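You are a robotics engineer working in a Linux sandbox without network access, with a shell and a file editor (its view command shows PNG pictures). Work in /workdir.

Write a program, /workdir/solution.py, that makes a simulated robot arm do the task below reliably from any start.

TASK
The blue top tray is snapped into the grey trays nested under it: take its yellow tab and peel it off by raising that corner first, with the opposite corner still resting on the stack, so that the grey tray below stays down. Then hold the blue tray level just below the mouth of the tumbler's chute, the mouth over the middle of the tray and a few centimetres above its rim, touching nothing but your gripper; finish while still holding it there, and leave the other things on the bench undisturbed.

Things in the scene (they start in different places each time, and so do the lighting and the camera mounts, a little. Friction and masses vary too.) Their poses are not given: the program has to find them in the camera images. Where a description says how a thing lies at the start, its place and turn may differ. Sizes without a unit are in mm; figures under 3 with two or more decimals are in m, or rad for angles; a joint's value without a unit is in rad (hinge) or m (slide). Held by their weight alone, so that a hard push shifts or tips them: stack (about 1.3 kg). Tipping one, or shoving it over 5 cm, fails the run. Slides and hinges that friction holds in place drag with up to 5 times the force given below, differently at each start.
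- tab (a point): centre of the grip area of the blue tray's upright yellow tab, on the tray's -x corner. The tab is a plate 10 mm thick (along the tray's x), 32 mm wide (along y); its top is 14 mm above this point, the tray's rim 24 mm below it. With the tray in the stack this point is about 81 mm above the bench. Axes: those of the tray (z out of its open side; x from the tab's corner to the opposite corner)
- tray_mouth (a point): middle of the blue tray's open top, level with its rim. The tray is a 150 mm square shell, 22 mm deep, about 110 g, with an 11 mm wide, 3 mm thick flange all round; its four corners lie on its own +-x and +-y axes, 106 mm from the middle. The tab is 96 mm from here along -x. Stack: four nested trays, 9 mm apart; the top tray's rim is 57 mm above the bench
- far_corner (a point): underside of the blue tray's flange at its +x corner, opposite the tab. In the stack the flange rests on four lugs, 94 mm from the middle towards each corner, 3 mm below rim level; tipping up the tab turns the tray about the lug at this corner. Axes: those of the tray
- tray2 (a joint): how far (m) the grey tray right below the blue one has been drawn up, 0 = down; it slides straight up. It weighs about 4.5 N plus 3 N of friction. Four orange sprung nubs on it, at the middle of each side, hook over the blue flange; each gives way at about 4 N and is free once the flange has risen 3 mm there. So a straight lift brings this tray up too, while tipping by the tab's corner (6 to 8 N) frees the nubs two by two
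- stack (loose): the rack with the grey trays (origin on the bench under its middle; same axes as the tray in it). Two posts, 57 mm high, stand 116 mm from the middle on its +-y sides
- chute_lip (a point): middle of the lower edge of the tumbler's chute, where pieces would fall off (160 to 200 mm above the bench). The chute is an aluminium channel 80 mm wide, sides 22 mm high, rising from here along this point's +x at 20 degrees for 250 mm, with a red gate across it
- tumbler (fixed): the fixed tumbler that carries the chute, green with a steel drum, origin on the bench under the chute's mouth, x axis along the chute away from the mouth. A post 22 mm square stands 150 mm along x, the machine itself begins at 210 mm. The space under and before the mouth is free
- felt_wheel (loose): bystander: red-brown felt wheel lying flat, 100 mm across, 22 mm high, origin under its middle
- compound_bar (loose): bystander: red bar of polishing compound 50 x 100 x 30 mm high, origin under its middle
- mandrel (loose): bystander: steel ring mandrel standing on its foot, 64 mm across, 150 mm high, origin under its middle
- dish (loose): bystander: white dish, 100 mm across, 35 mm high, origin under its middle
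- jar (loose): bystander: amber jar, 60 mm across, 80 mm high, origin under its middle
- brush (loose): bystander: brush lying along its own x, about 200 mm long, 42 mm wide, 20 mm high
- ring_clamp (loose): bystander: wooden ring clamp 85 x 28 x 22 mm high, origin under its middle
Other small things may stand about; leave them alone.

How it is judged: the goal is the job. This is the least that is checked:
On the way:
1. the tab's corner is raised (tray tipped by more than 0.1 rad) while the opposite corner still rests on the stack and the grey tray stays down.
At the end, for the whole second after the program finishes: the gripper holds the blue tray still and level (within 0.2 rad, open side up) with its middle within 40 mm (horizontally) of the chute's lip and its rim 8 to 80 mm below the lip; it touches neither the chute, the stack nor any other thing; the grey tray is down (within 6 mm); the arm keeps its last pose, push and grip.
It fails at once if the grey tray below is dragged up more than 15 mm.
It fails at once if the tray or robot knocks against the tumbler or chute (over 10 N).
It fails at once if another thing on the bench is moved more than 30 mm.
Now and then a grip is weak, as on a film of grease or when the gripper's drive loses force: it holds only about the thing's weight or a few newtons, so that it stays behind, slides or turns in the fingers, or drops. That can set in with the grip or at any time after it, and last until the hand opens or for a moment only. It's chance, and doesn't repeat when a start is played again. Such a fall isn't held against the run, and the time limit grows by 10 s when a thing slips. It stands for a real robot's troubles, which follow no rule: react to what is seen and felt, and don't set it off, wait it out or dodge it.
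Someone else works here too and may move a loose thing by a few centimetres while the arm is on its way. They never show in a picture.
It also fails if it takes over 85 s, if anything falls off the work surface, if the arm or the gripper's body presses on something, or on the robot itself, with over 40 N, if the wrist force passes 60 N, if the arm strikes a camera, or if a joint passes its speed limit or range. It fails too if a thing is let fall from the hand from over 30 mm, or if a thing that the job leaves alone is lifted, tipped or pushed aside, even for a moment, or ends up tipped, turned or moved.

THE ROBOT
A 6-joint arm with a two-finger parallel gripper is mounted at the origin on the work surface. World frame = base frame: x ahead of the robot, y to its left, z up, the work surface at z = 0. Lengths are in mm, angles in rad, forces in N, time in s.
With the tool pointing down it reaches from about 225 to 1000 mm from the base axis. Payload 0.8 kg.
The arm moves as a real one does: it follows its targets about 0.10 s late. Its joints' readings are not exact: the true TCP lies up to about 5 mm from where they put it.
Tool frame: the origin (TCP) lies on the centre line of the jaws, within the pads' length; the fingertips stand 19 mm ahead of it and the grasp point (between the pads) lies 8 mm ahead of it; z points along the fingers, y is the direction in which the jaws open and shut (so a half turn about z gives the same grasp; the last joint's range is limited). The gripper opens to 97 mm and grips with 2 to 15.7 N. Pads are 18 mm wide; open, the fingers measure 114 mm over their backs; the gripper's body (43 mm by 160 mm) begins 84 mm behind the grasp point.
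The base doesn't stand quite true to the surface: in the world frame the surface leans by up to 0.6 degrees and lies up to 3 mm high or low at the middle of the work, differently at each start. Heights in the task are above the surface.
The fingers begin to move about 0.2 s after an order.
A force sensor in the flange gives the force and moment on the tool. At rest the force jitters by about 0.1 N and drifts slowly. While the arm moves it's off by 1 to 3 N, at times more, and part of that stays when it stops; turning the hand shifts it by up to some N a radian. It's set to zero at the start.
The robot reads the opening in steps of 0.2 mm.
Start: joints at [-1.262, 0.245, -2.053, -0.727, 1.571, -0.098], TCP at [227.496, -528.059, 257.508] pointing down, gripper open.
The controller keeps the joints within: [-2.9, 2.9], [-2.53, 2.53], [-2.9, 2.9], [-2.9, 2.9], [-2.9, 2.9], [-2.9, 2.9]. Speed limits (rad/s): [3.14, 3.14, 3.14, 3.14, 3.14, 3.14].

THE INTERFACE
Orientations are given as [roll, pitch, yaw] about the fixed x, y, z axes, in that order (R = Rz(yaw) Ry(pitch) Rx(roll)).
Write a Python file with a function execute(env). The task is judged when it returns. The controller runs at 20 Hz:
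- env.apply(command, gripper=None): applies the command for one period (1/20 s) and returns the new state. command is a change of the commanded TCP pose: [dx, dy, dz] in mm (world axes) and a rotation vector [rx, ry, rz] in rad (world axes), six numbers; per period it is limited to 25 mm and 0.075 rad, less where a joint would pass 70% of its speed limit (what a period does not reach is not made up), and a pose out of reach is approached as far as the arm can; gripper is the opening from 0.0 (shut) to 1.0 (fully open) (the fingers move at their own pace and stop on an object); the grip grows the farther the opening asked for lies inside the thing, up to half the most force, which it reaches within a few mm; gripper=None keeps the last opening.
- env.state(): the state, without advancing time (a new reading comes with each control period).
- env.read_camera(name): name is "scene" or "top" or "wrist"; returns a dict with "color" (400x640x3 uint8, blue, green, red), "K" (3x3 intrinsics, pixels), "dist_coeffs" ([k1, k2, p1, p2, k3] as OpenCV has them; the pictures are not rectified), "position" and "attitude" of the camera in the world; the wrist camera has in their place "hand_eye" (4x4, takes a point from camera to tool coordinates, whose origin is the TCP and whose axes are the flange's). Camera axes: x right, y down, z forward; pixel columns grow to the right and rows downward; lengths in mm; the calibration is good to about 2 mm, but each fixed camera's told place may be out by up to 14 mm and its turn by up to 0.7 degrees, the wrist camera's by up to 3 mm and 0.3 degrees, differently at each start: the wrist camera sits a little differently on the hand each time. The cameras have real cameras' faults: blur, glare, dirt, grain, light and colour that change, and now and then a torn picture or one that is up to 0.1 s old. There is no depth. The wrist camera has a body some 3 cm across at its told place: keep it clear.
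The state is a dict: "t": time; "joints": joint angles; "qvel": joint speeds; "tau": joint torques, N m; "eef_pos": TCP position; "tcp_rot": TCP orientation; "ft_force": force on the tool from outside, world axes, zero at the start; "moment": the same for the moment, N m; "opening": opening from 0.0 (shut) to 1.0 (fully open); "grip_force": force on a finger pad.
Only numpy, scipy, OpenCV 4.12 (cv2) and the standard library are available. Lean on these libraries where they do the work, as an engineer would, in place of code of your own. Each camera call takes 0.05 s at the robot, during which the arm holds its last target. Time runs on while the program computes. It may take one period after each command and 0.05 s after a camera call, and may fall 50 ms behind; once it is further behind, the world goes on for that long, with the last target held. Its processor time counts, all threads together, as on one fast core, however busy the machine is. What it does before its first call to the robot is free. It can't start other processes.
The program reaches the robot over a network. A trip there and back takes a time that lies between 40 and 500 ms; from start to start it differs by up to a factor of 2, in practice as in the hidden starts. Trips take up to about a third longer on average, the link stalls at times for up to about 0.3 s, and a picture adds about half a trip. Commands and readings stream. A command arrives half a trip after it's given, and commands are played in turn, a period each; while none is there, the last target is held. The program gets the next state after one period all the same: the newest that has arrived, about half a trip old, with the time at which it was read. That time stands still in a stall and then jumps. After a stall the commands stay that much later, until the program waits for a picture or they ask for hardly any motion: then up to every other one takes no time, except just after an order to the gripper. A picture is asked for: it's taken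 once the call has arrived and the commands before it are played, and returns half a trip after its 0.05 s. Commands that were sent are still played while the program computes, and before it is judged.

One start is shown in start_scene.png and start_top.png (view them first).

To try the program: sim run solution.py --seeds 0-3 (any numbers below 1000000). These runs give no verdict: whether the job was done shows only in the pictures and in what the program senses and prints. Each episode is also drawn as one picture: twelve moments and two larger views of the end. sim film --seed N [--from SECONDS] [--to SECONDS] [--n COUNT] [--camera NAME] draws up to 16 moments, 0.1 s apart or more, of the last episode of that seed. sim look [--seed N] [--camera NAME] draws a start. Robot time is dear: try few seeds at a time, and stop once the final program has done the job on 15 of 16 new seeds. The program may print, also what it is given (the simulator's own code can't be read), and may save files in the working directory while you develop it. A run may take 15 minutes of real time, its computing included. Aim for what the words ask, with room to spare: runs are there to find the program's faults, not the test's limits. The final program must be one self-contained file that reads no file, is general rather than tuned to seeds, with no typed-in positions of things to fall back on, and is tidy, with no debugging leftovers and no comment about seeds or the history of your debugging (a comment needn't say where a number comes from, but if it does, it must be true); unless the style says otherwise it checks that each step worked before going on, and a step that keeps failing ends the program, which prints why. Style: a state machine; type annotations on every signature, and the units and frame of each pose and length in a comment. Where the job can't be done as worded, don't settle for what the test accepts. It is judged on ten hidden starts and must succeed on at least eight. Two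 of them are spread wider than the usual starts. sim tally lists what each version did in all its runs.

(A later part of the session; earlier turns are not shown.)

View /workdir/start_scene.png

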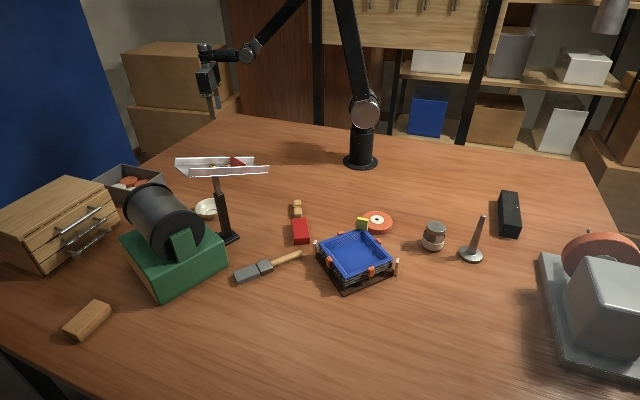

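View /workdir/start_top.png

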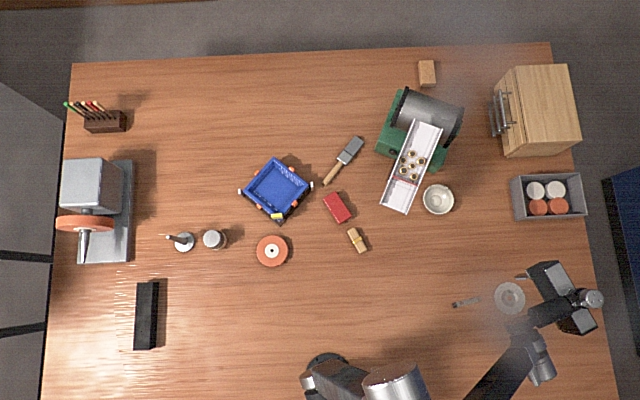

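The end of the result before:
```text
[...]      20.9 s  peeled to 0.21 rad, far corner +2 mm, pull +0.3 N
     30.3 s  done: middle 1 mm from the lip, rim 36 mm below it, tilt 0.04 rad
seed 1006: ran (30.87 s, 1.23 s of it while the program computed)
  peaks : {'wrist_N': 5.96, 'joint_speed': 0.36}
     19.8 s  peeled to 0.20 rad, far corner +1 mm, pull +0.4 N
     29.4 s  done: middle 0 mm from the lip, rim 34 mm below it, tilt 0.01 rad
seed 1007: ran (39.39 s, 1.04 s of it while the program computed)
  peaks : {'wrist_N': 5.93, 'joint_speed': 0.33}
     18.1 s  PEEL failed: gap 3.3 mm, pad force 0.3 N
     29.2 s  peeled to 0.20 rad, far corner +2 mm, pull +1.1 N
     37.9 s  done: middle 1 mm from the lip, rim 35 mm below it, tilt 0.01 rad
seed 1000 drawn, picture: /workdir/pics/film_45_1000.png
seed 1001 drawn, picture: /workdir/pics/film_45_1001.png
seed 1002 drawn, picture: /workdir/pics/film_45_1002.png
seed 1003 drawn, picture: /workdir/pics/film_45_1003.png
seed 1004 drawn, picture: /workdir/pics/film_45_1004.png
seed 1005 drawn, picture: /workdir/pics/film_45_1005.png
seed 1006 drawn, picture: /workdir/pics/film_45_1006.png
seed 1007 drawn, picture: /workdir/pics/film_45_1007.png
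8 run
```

```bash
cd /workdir; cat > ends.py <<'E'
import sys,cv2,numpy as np
t=[cv2.resize(cv2.imread(f)[675:],None,fx=.8,fy=.8,interpolation=cv2.INTER_AREA) for f in sys.argv[1:]]
cv2.imwrite('m.png',np.vstack([np.hstack(t[i:i+2]) for i in range(0,len(t),2)]))
E
python3 ends.py pics/film_45_100?.png; sim film --seed 1004 --from 23.5 --to 29 --n 12 --camera wrist
```

View /workdir/m.png

```text
picture: /workdir/pics/part_1_1004.png
```

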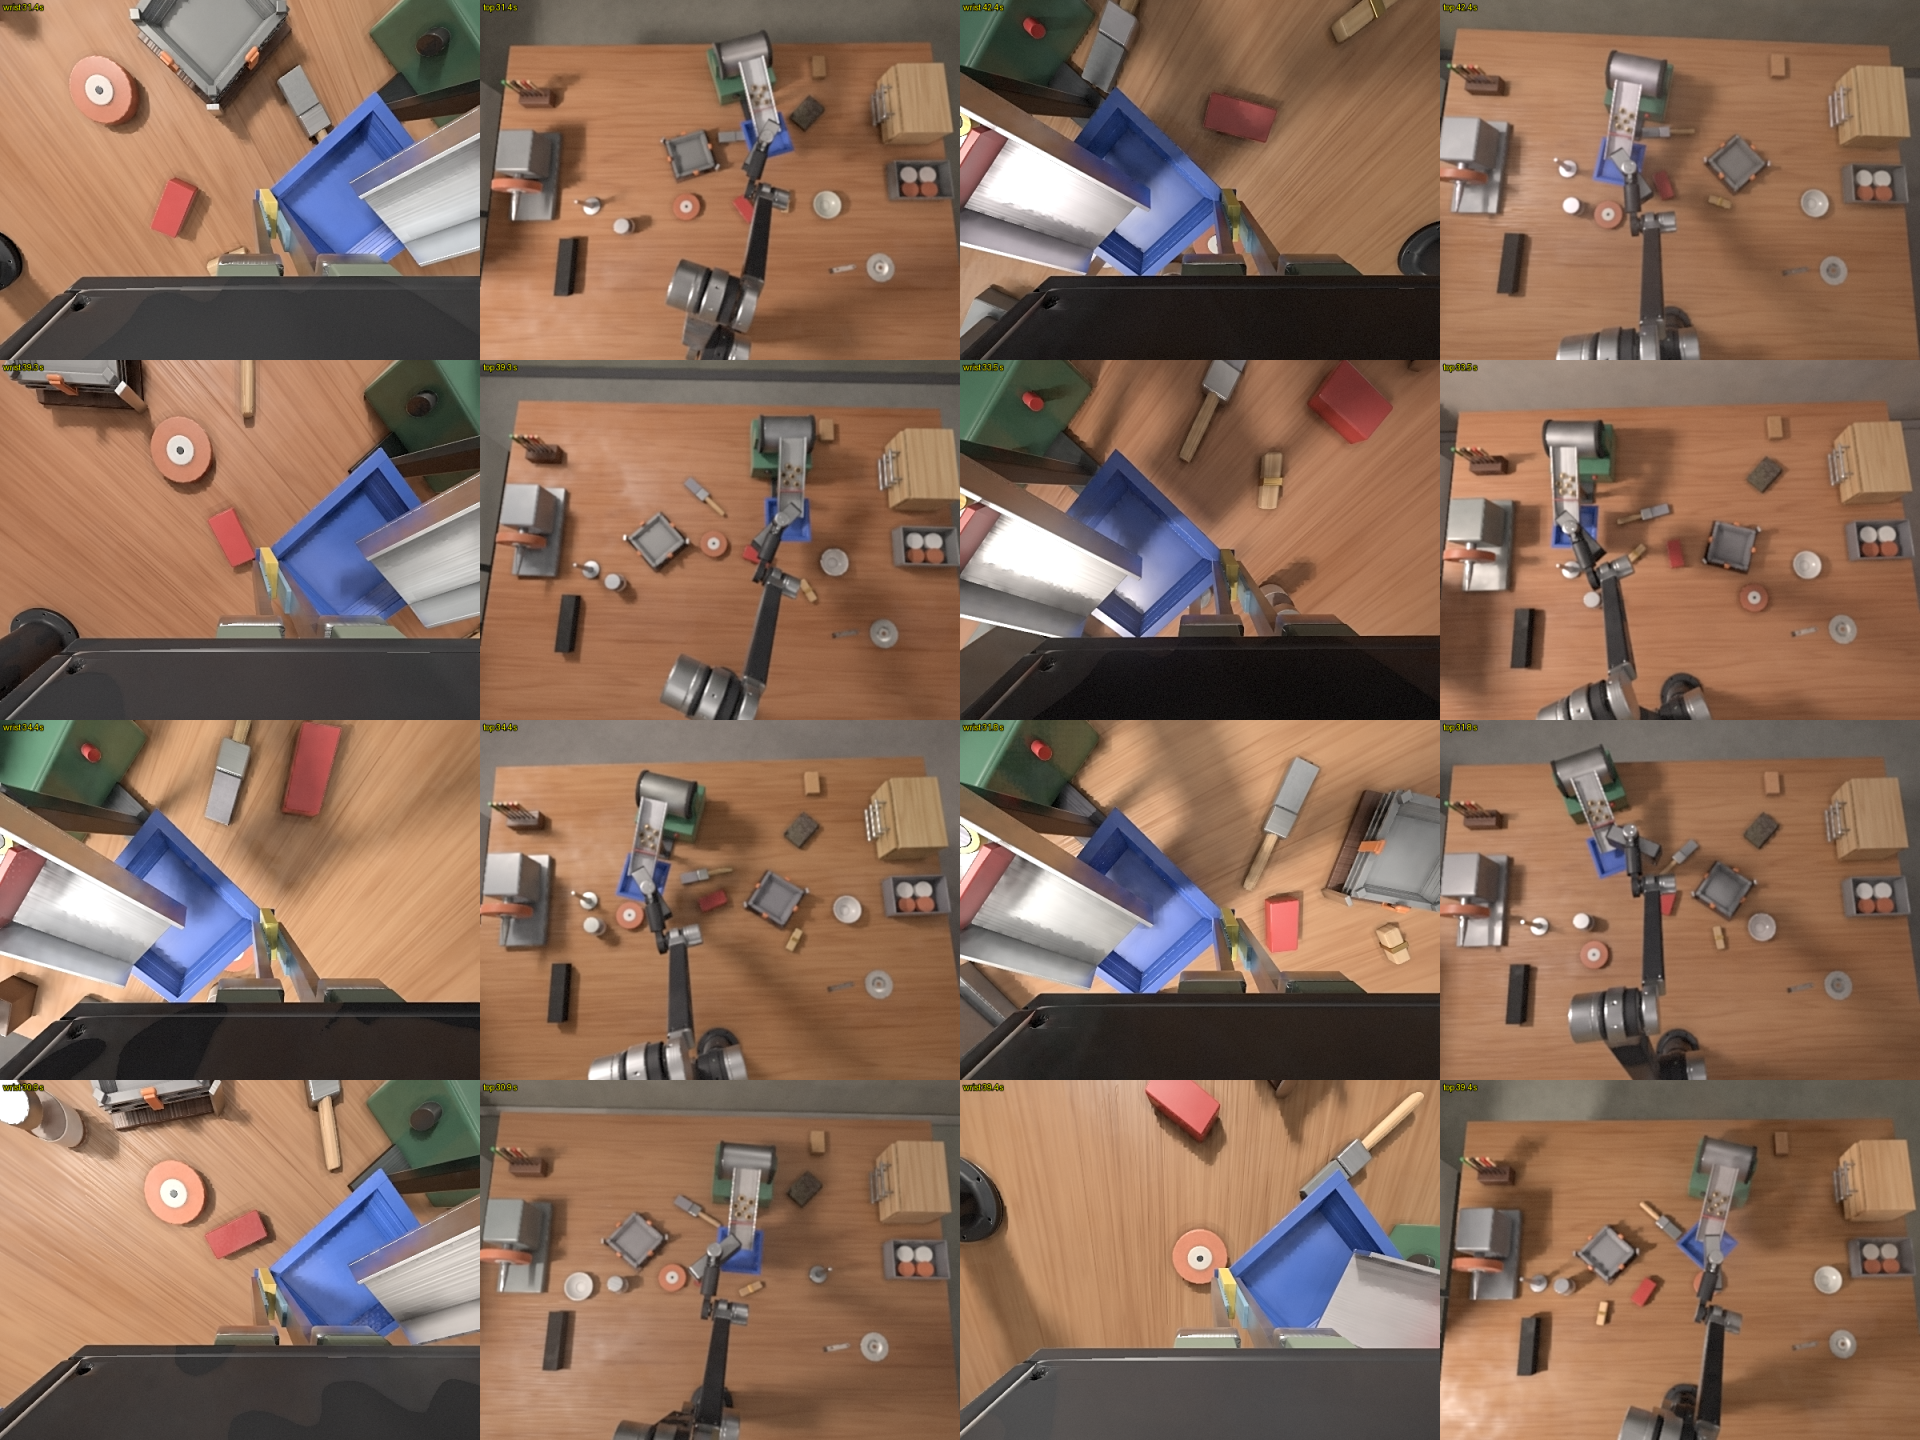

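View /workdir/pics/part_1_1004.png

```bash
cd /workdir; sim film --seed 1003 --from 26.5 --to 32 --n 12 --camera scene; cp $(ls -t pics/part_*_1003.png | head -1) m2.png
```

View /workdir/m2.png

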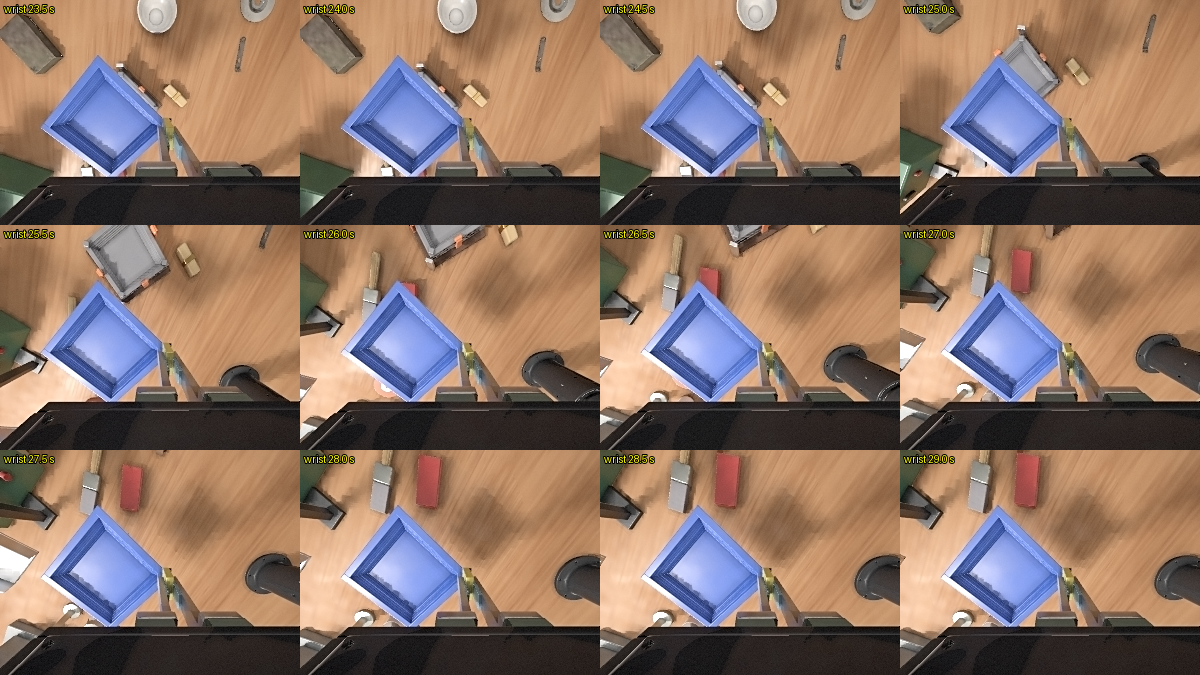

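```text
picture: /workdir/pics/part_2_1003.png
```

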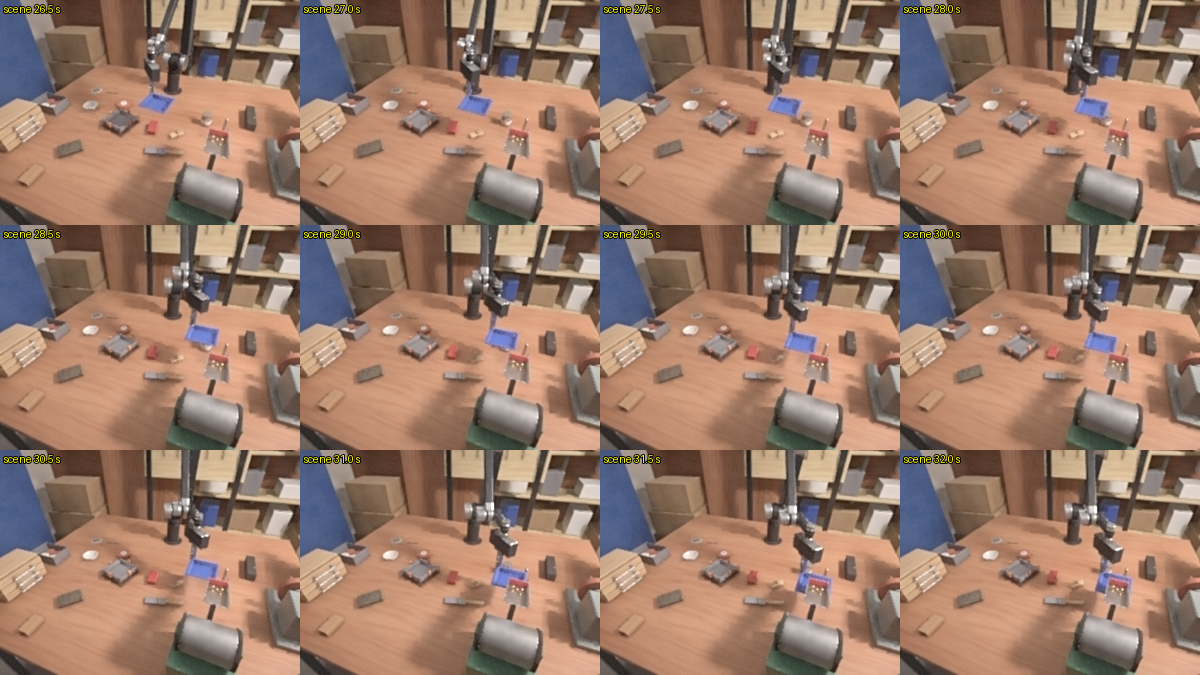

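```bash
cd /workdir; sim run solution.py --seeds 1008-1015 | sed 's/(forces.*limit)//' | grep -v "printed\|drawn"; python3 ends.py $(for s in $(seq 1008 1015); do ls -t pics/film_*_$s.png | head -1; done)
```

View /workdir/m.png

```text
seed 1008: ran (30.36 s, 0.98 s of it while the program computed)
  peaks : {'wrist_N': 5.68, 'joint_speed': 0.35}
     19.1 s  peeled to 0.20 rad, far corner +1 mm, pull -0.1 N
     28.9 s  done: middle 0 mm from the lip, rim 34 mm below it, tilt 0.01 rad
seed 1009: ran (33.65 s, 0.88 s of it while the program computed)
  peaks : {'wrist_N': 6.65, 'joint_speed': 0.38}
     22.5 s  peeled to 0.20 rad, far corner +2 mm, pull +0.7 N
     32.0 s  done: middle 1 mm from the lip, rim 35 mm below it, tilt 0.02 rad
seed 1010: ran (30.82 s, 0.88 s of it while the program computed)
  peaks : {'wrist_N': 6.77, 'joint_speed': 0.4}
     19.9 s  peeled to 0.21 rad, far corner +2 mm, pull -0.1 N
     29.3 s  done: middle 0 mm from the lip, rim 35 mm below it, tilt 0.02 rad
seed 1011: ran (29.94 s, 1.0 s of it while the program computed)
  peaks : {'wrist_N': 5.43, 'joint_speed': 0.27}
     19.5 s  peeled to 0.20 rad, far corner +2 mm, pull -0.1 N
     28.4 s  done: middle 0 mm from the lip, rim 34 mm below it, tilt 0.01 rad
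seed 1012: ran (33.63 s, 1.02 s of it while the program computed)
  peaks : {'wrist_N': 5.04, 'joint_speed': 0.39}
     21.9 s  peeled to 0.21 rad, far corner +2 mm, pull +0.0 N
     32.0 s  done: middle 1 mm from the lip, rim 36 mm below it, tilt 0.03 rad
seed 1013: ran (32.35 s, 0.88 s of it while the program computed)
  peaks : {'wrist_N': 6.26, 'joint_speed': 0.35}
     20.7 s  peeled to 0.22 rad, far corner +1 mm, pull -0.0 N
     30.8 s  done: middle 0 mm from the lip, rim 35 mm below it, tilt 0.01 rad
seed 1014: ran (29.52 s, 0.86 s of it while the program computed)
  peaks : {'wrist_N': 5.21, 'joint_speed': 0.36}
     19.3 s  peeled to 0.20 rad, far corner +2 mm, pull -1.4 N
     28.0 s  done: middle 0 mm from the lip, rim 34 mm below it, tilt 0.00 rad
seed 1015: ran (29.07 s, 0.99 s of it while the program computed)
  peaks : {'wrist_N': 5.44, 'joint_speed': 0.24}
     18.9 s  peeled to 0.21 rad, far corner +3 mm, pull -0.6 N
     27.6 s  done: middle 0 mm from the lip, rim 35 mm below it, tilt 0.01 rad
8 run
```

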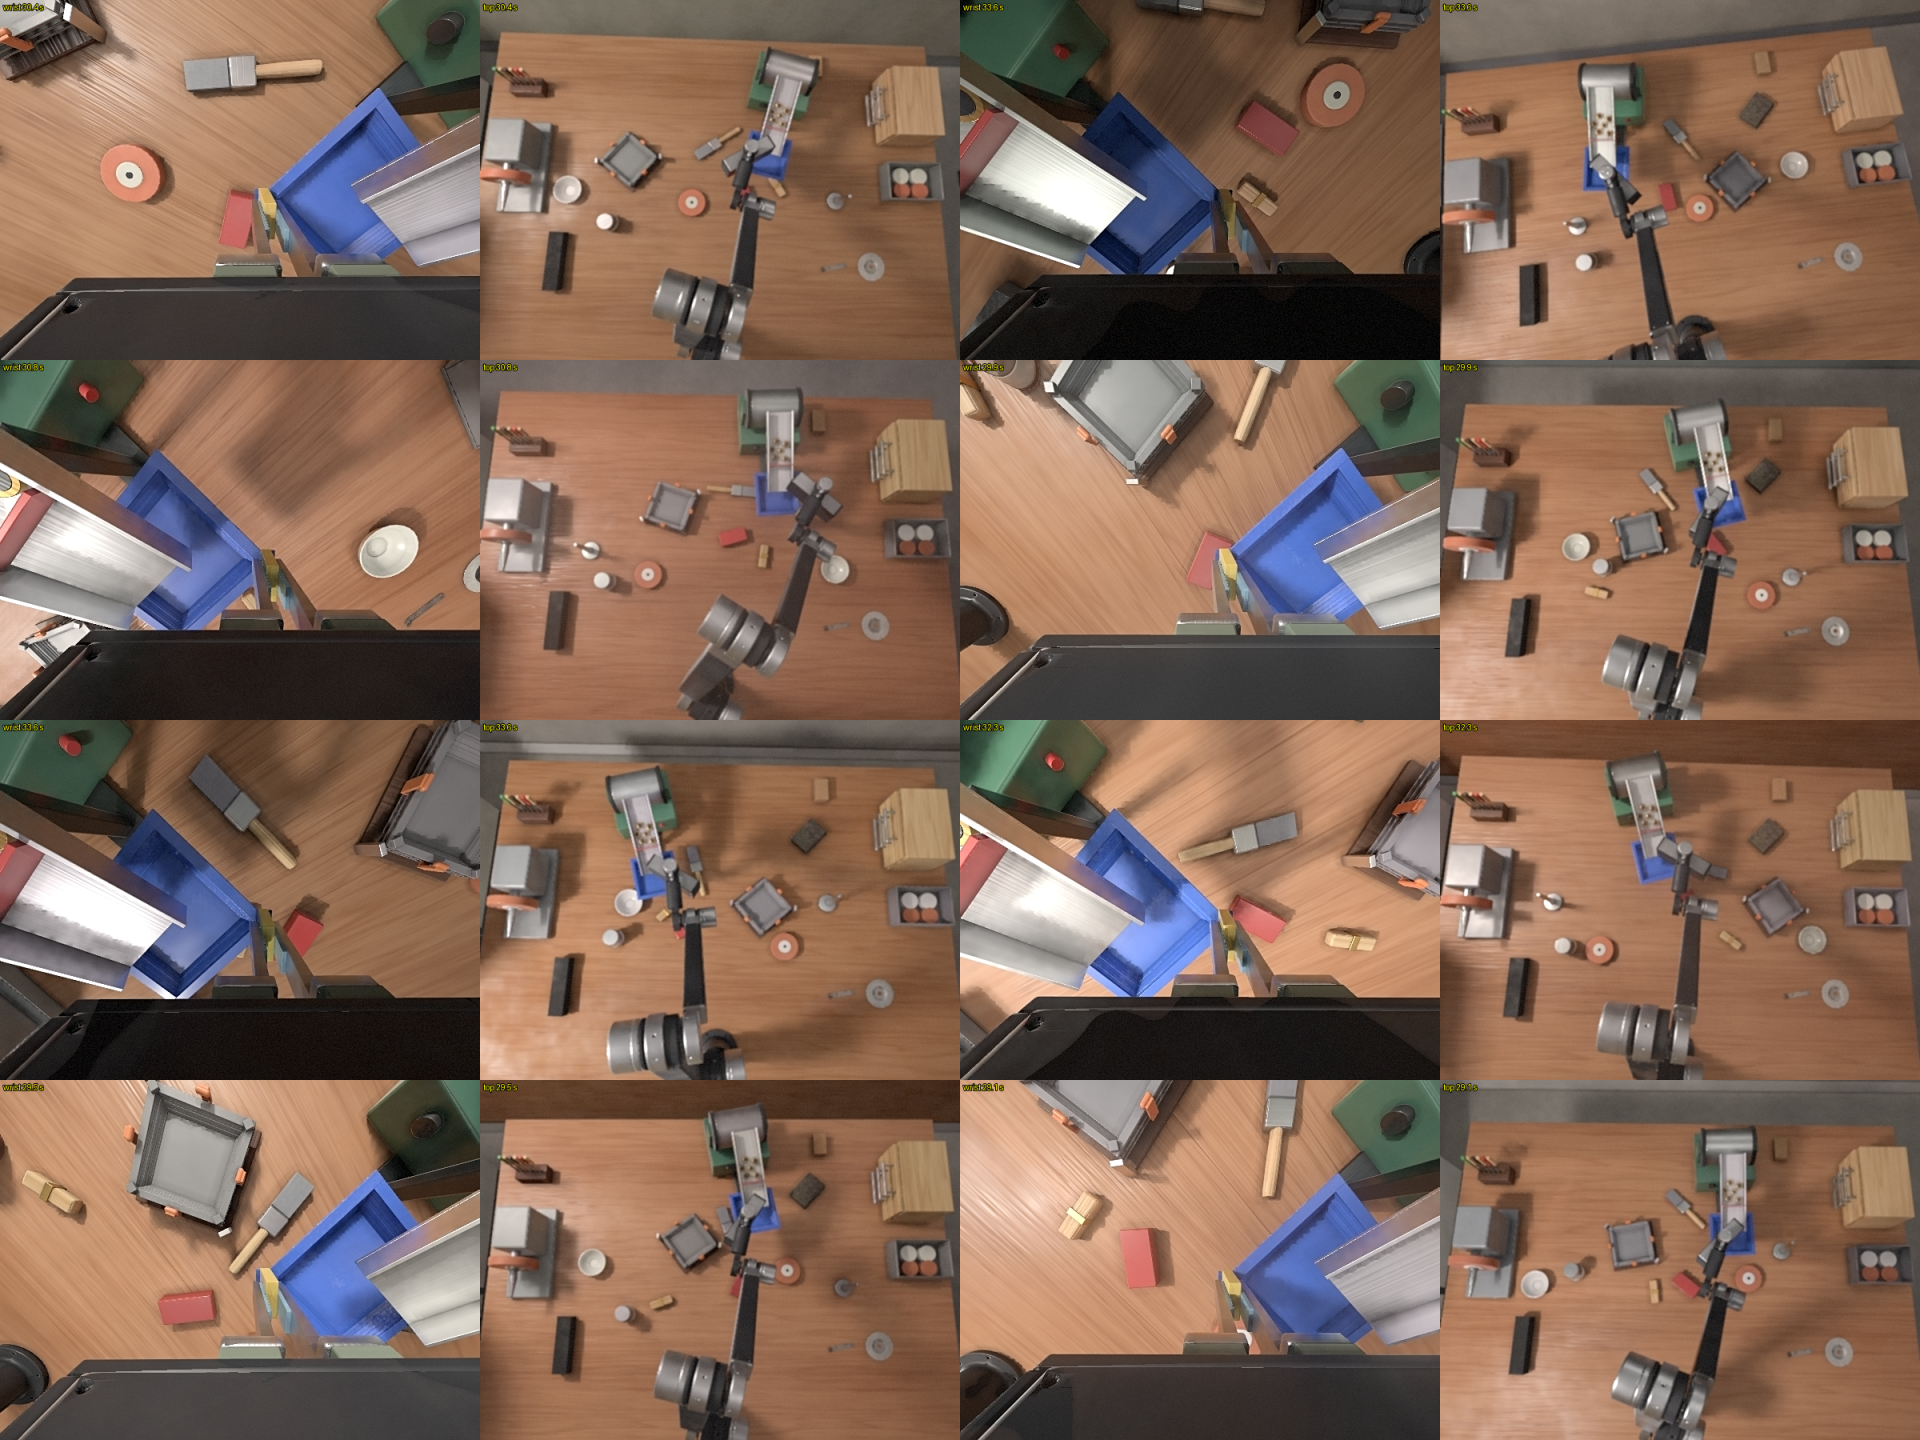

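```bash
cd /workdir; python3 - <<'E'
import ast
t=ast.parse(open('solution.py').read())
print([f.name for f in ast.walk(t) if isinstance(f,ast.FunctionDef) and (f.returns is None or any(a.annotation is None and a.arg!='self' for a in f.args.args))])
E
grep -nic "seed\|debug\|open(" solution.py; mkdir -p scratch; mv t?.py tr.py pl.py fk.py ed.py show.py ends.py probe.py dev*.py inj.py logw.py src.py core.py *.sh *.txt m*.png d scratch/; rm -rf __pycache__; ls; sim tally | tail -25
```

```text
[]
0
pics
scratch
solution.py
start_scene.png
start_top.png
versions 1-4: 8 runs
version 5, dev.py: 4 runs, on seeds 4-7; peak wrist force 17 N, highest fall 0 mm, largest shift of a thing to be left alone 0 mm
version 6, dev.py: 5 runs, on seeds 5,8-9,11,20; peak wrist force 7 N, highest fall 0 mm, largest shift of a thing to be left alone 0 mm
version 7, dev.py: 6 runs, on seeds 9-10,12-15; peak wrist force 6 N, highest fall 0 mm, largest shift of a thing to be left alone 0 mm
version 8, devi.py: 1 runs, on seeds 12; peak wrist force 5 N, highest fall 126 mm, largest shift of a thing to be left alone 0 mm
version 9, devi.py: 1 runs, on seeds 13; peak wrist force 5 N, highest fall 91 mm, largest shift of a thing to be left alone 2 mm
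version 10, devi.py: 1 runs, on seeds 12; peak wrist force 6 N, highest fall 127 mm, largest shift of a thing to be left alone 2 mm
version 11, devi.py: 1 runs, on seeds 14; peak wrist force 6 N, highest fall 0 mm, largest shift of a thing to be left alone 0 mm
version 12, devi.py: 1 runs, on seeds 10; peak wrist force 6 N, highest fall 0 mm, largest shift of a thing to be left alone 0 mm
version 13, devi.py: 1 runs, on seeds 15; peak wrist force 6 N, highest fall 0 mm, largest shift of a thing to be left alone 0 mm
version 14, devi.py: 1 runs, on seeds 10; peak wrist force 6 N, highest fall 0 mm, largest shift of a thing to be left alone 0 mm
version 15, dev.py: 7 runs, on seeds 16-19,21,25,31; peak wrist force 8 N, highest fall 0 mm, largest shift of a thing to be left alone 0 mm
version 16, solution.py as it stands: 16 runs, on seeds 1000-1015; peak wrist force 8 N, highest fall 0 mm, largest shift of a thing to be left alone 0 mm
mv: cannot stat 'tr.py': No such file or directory
```

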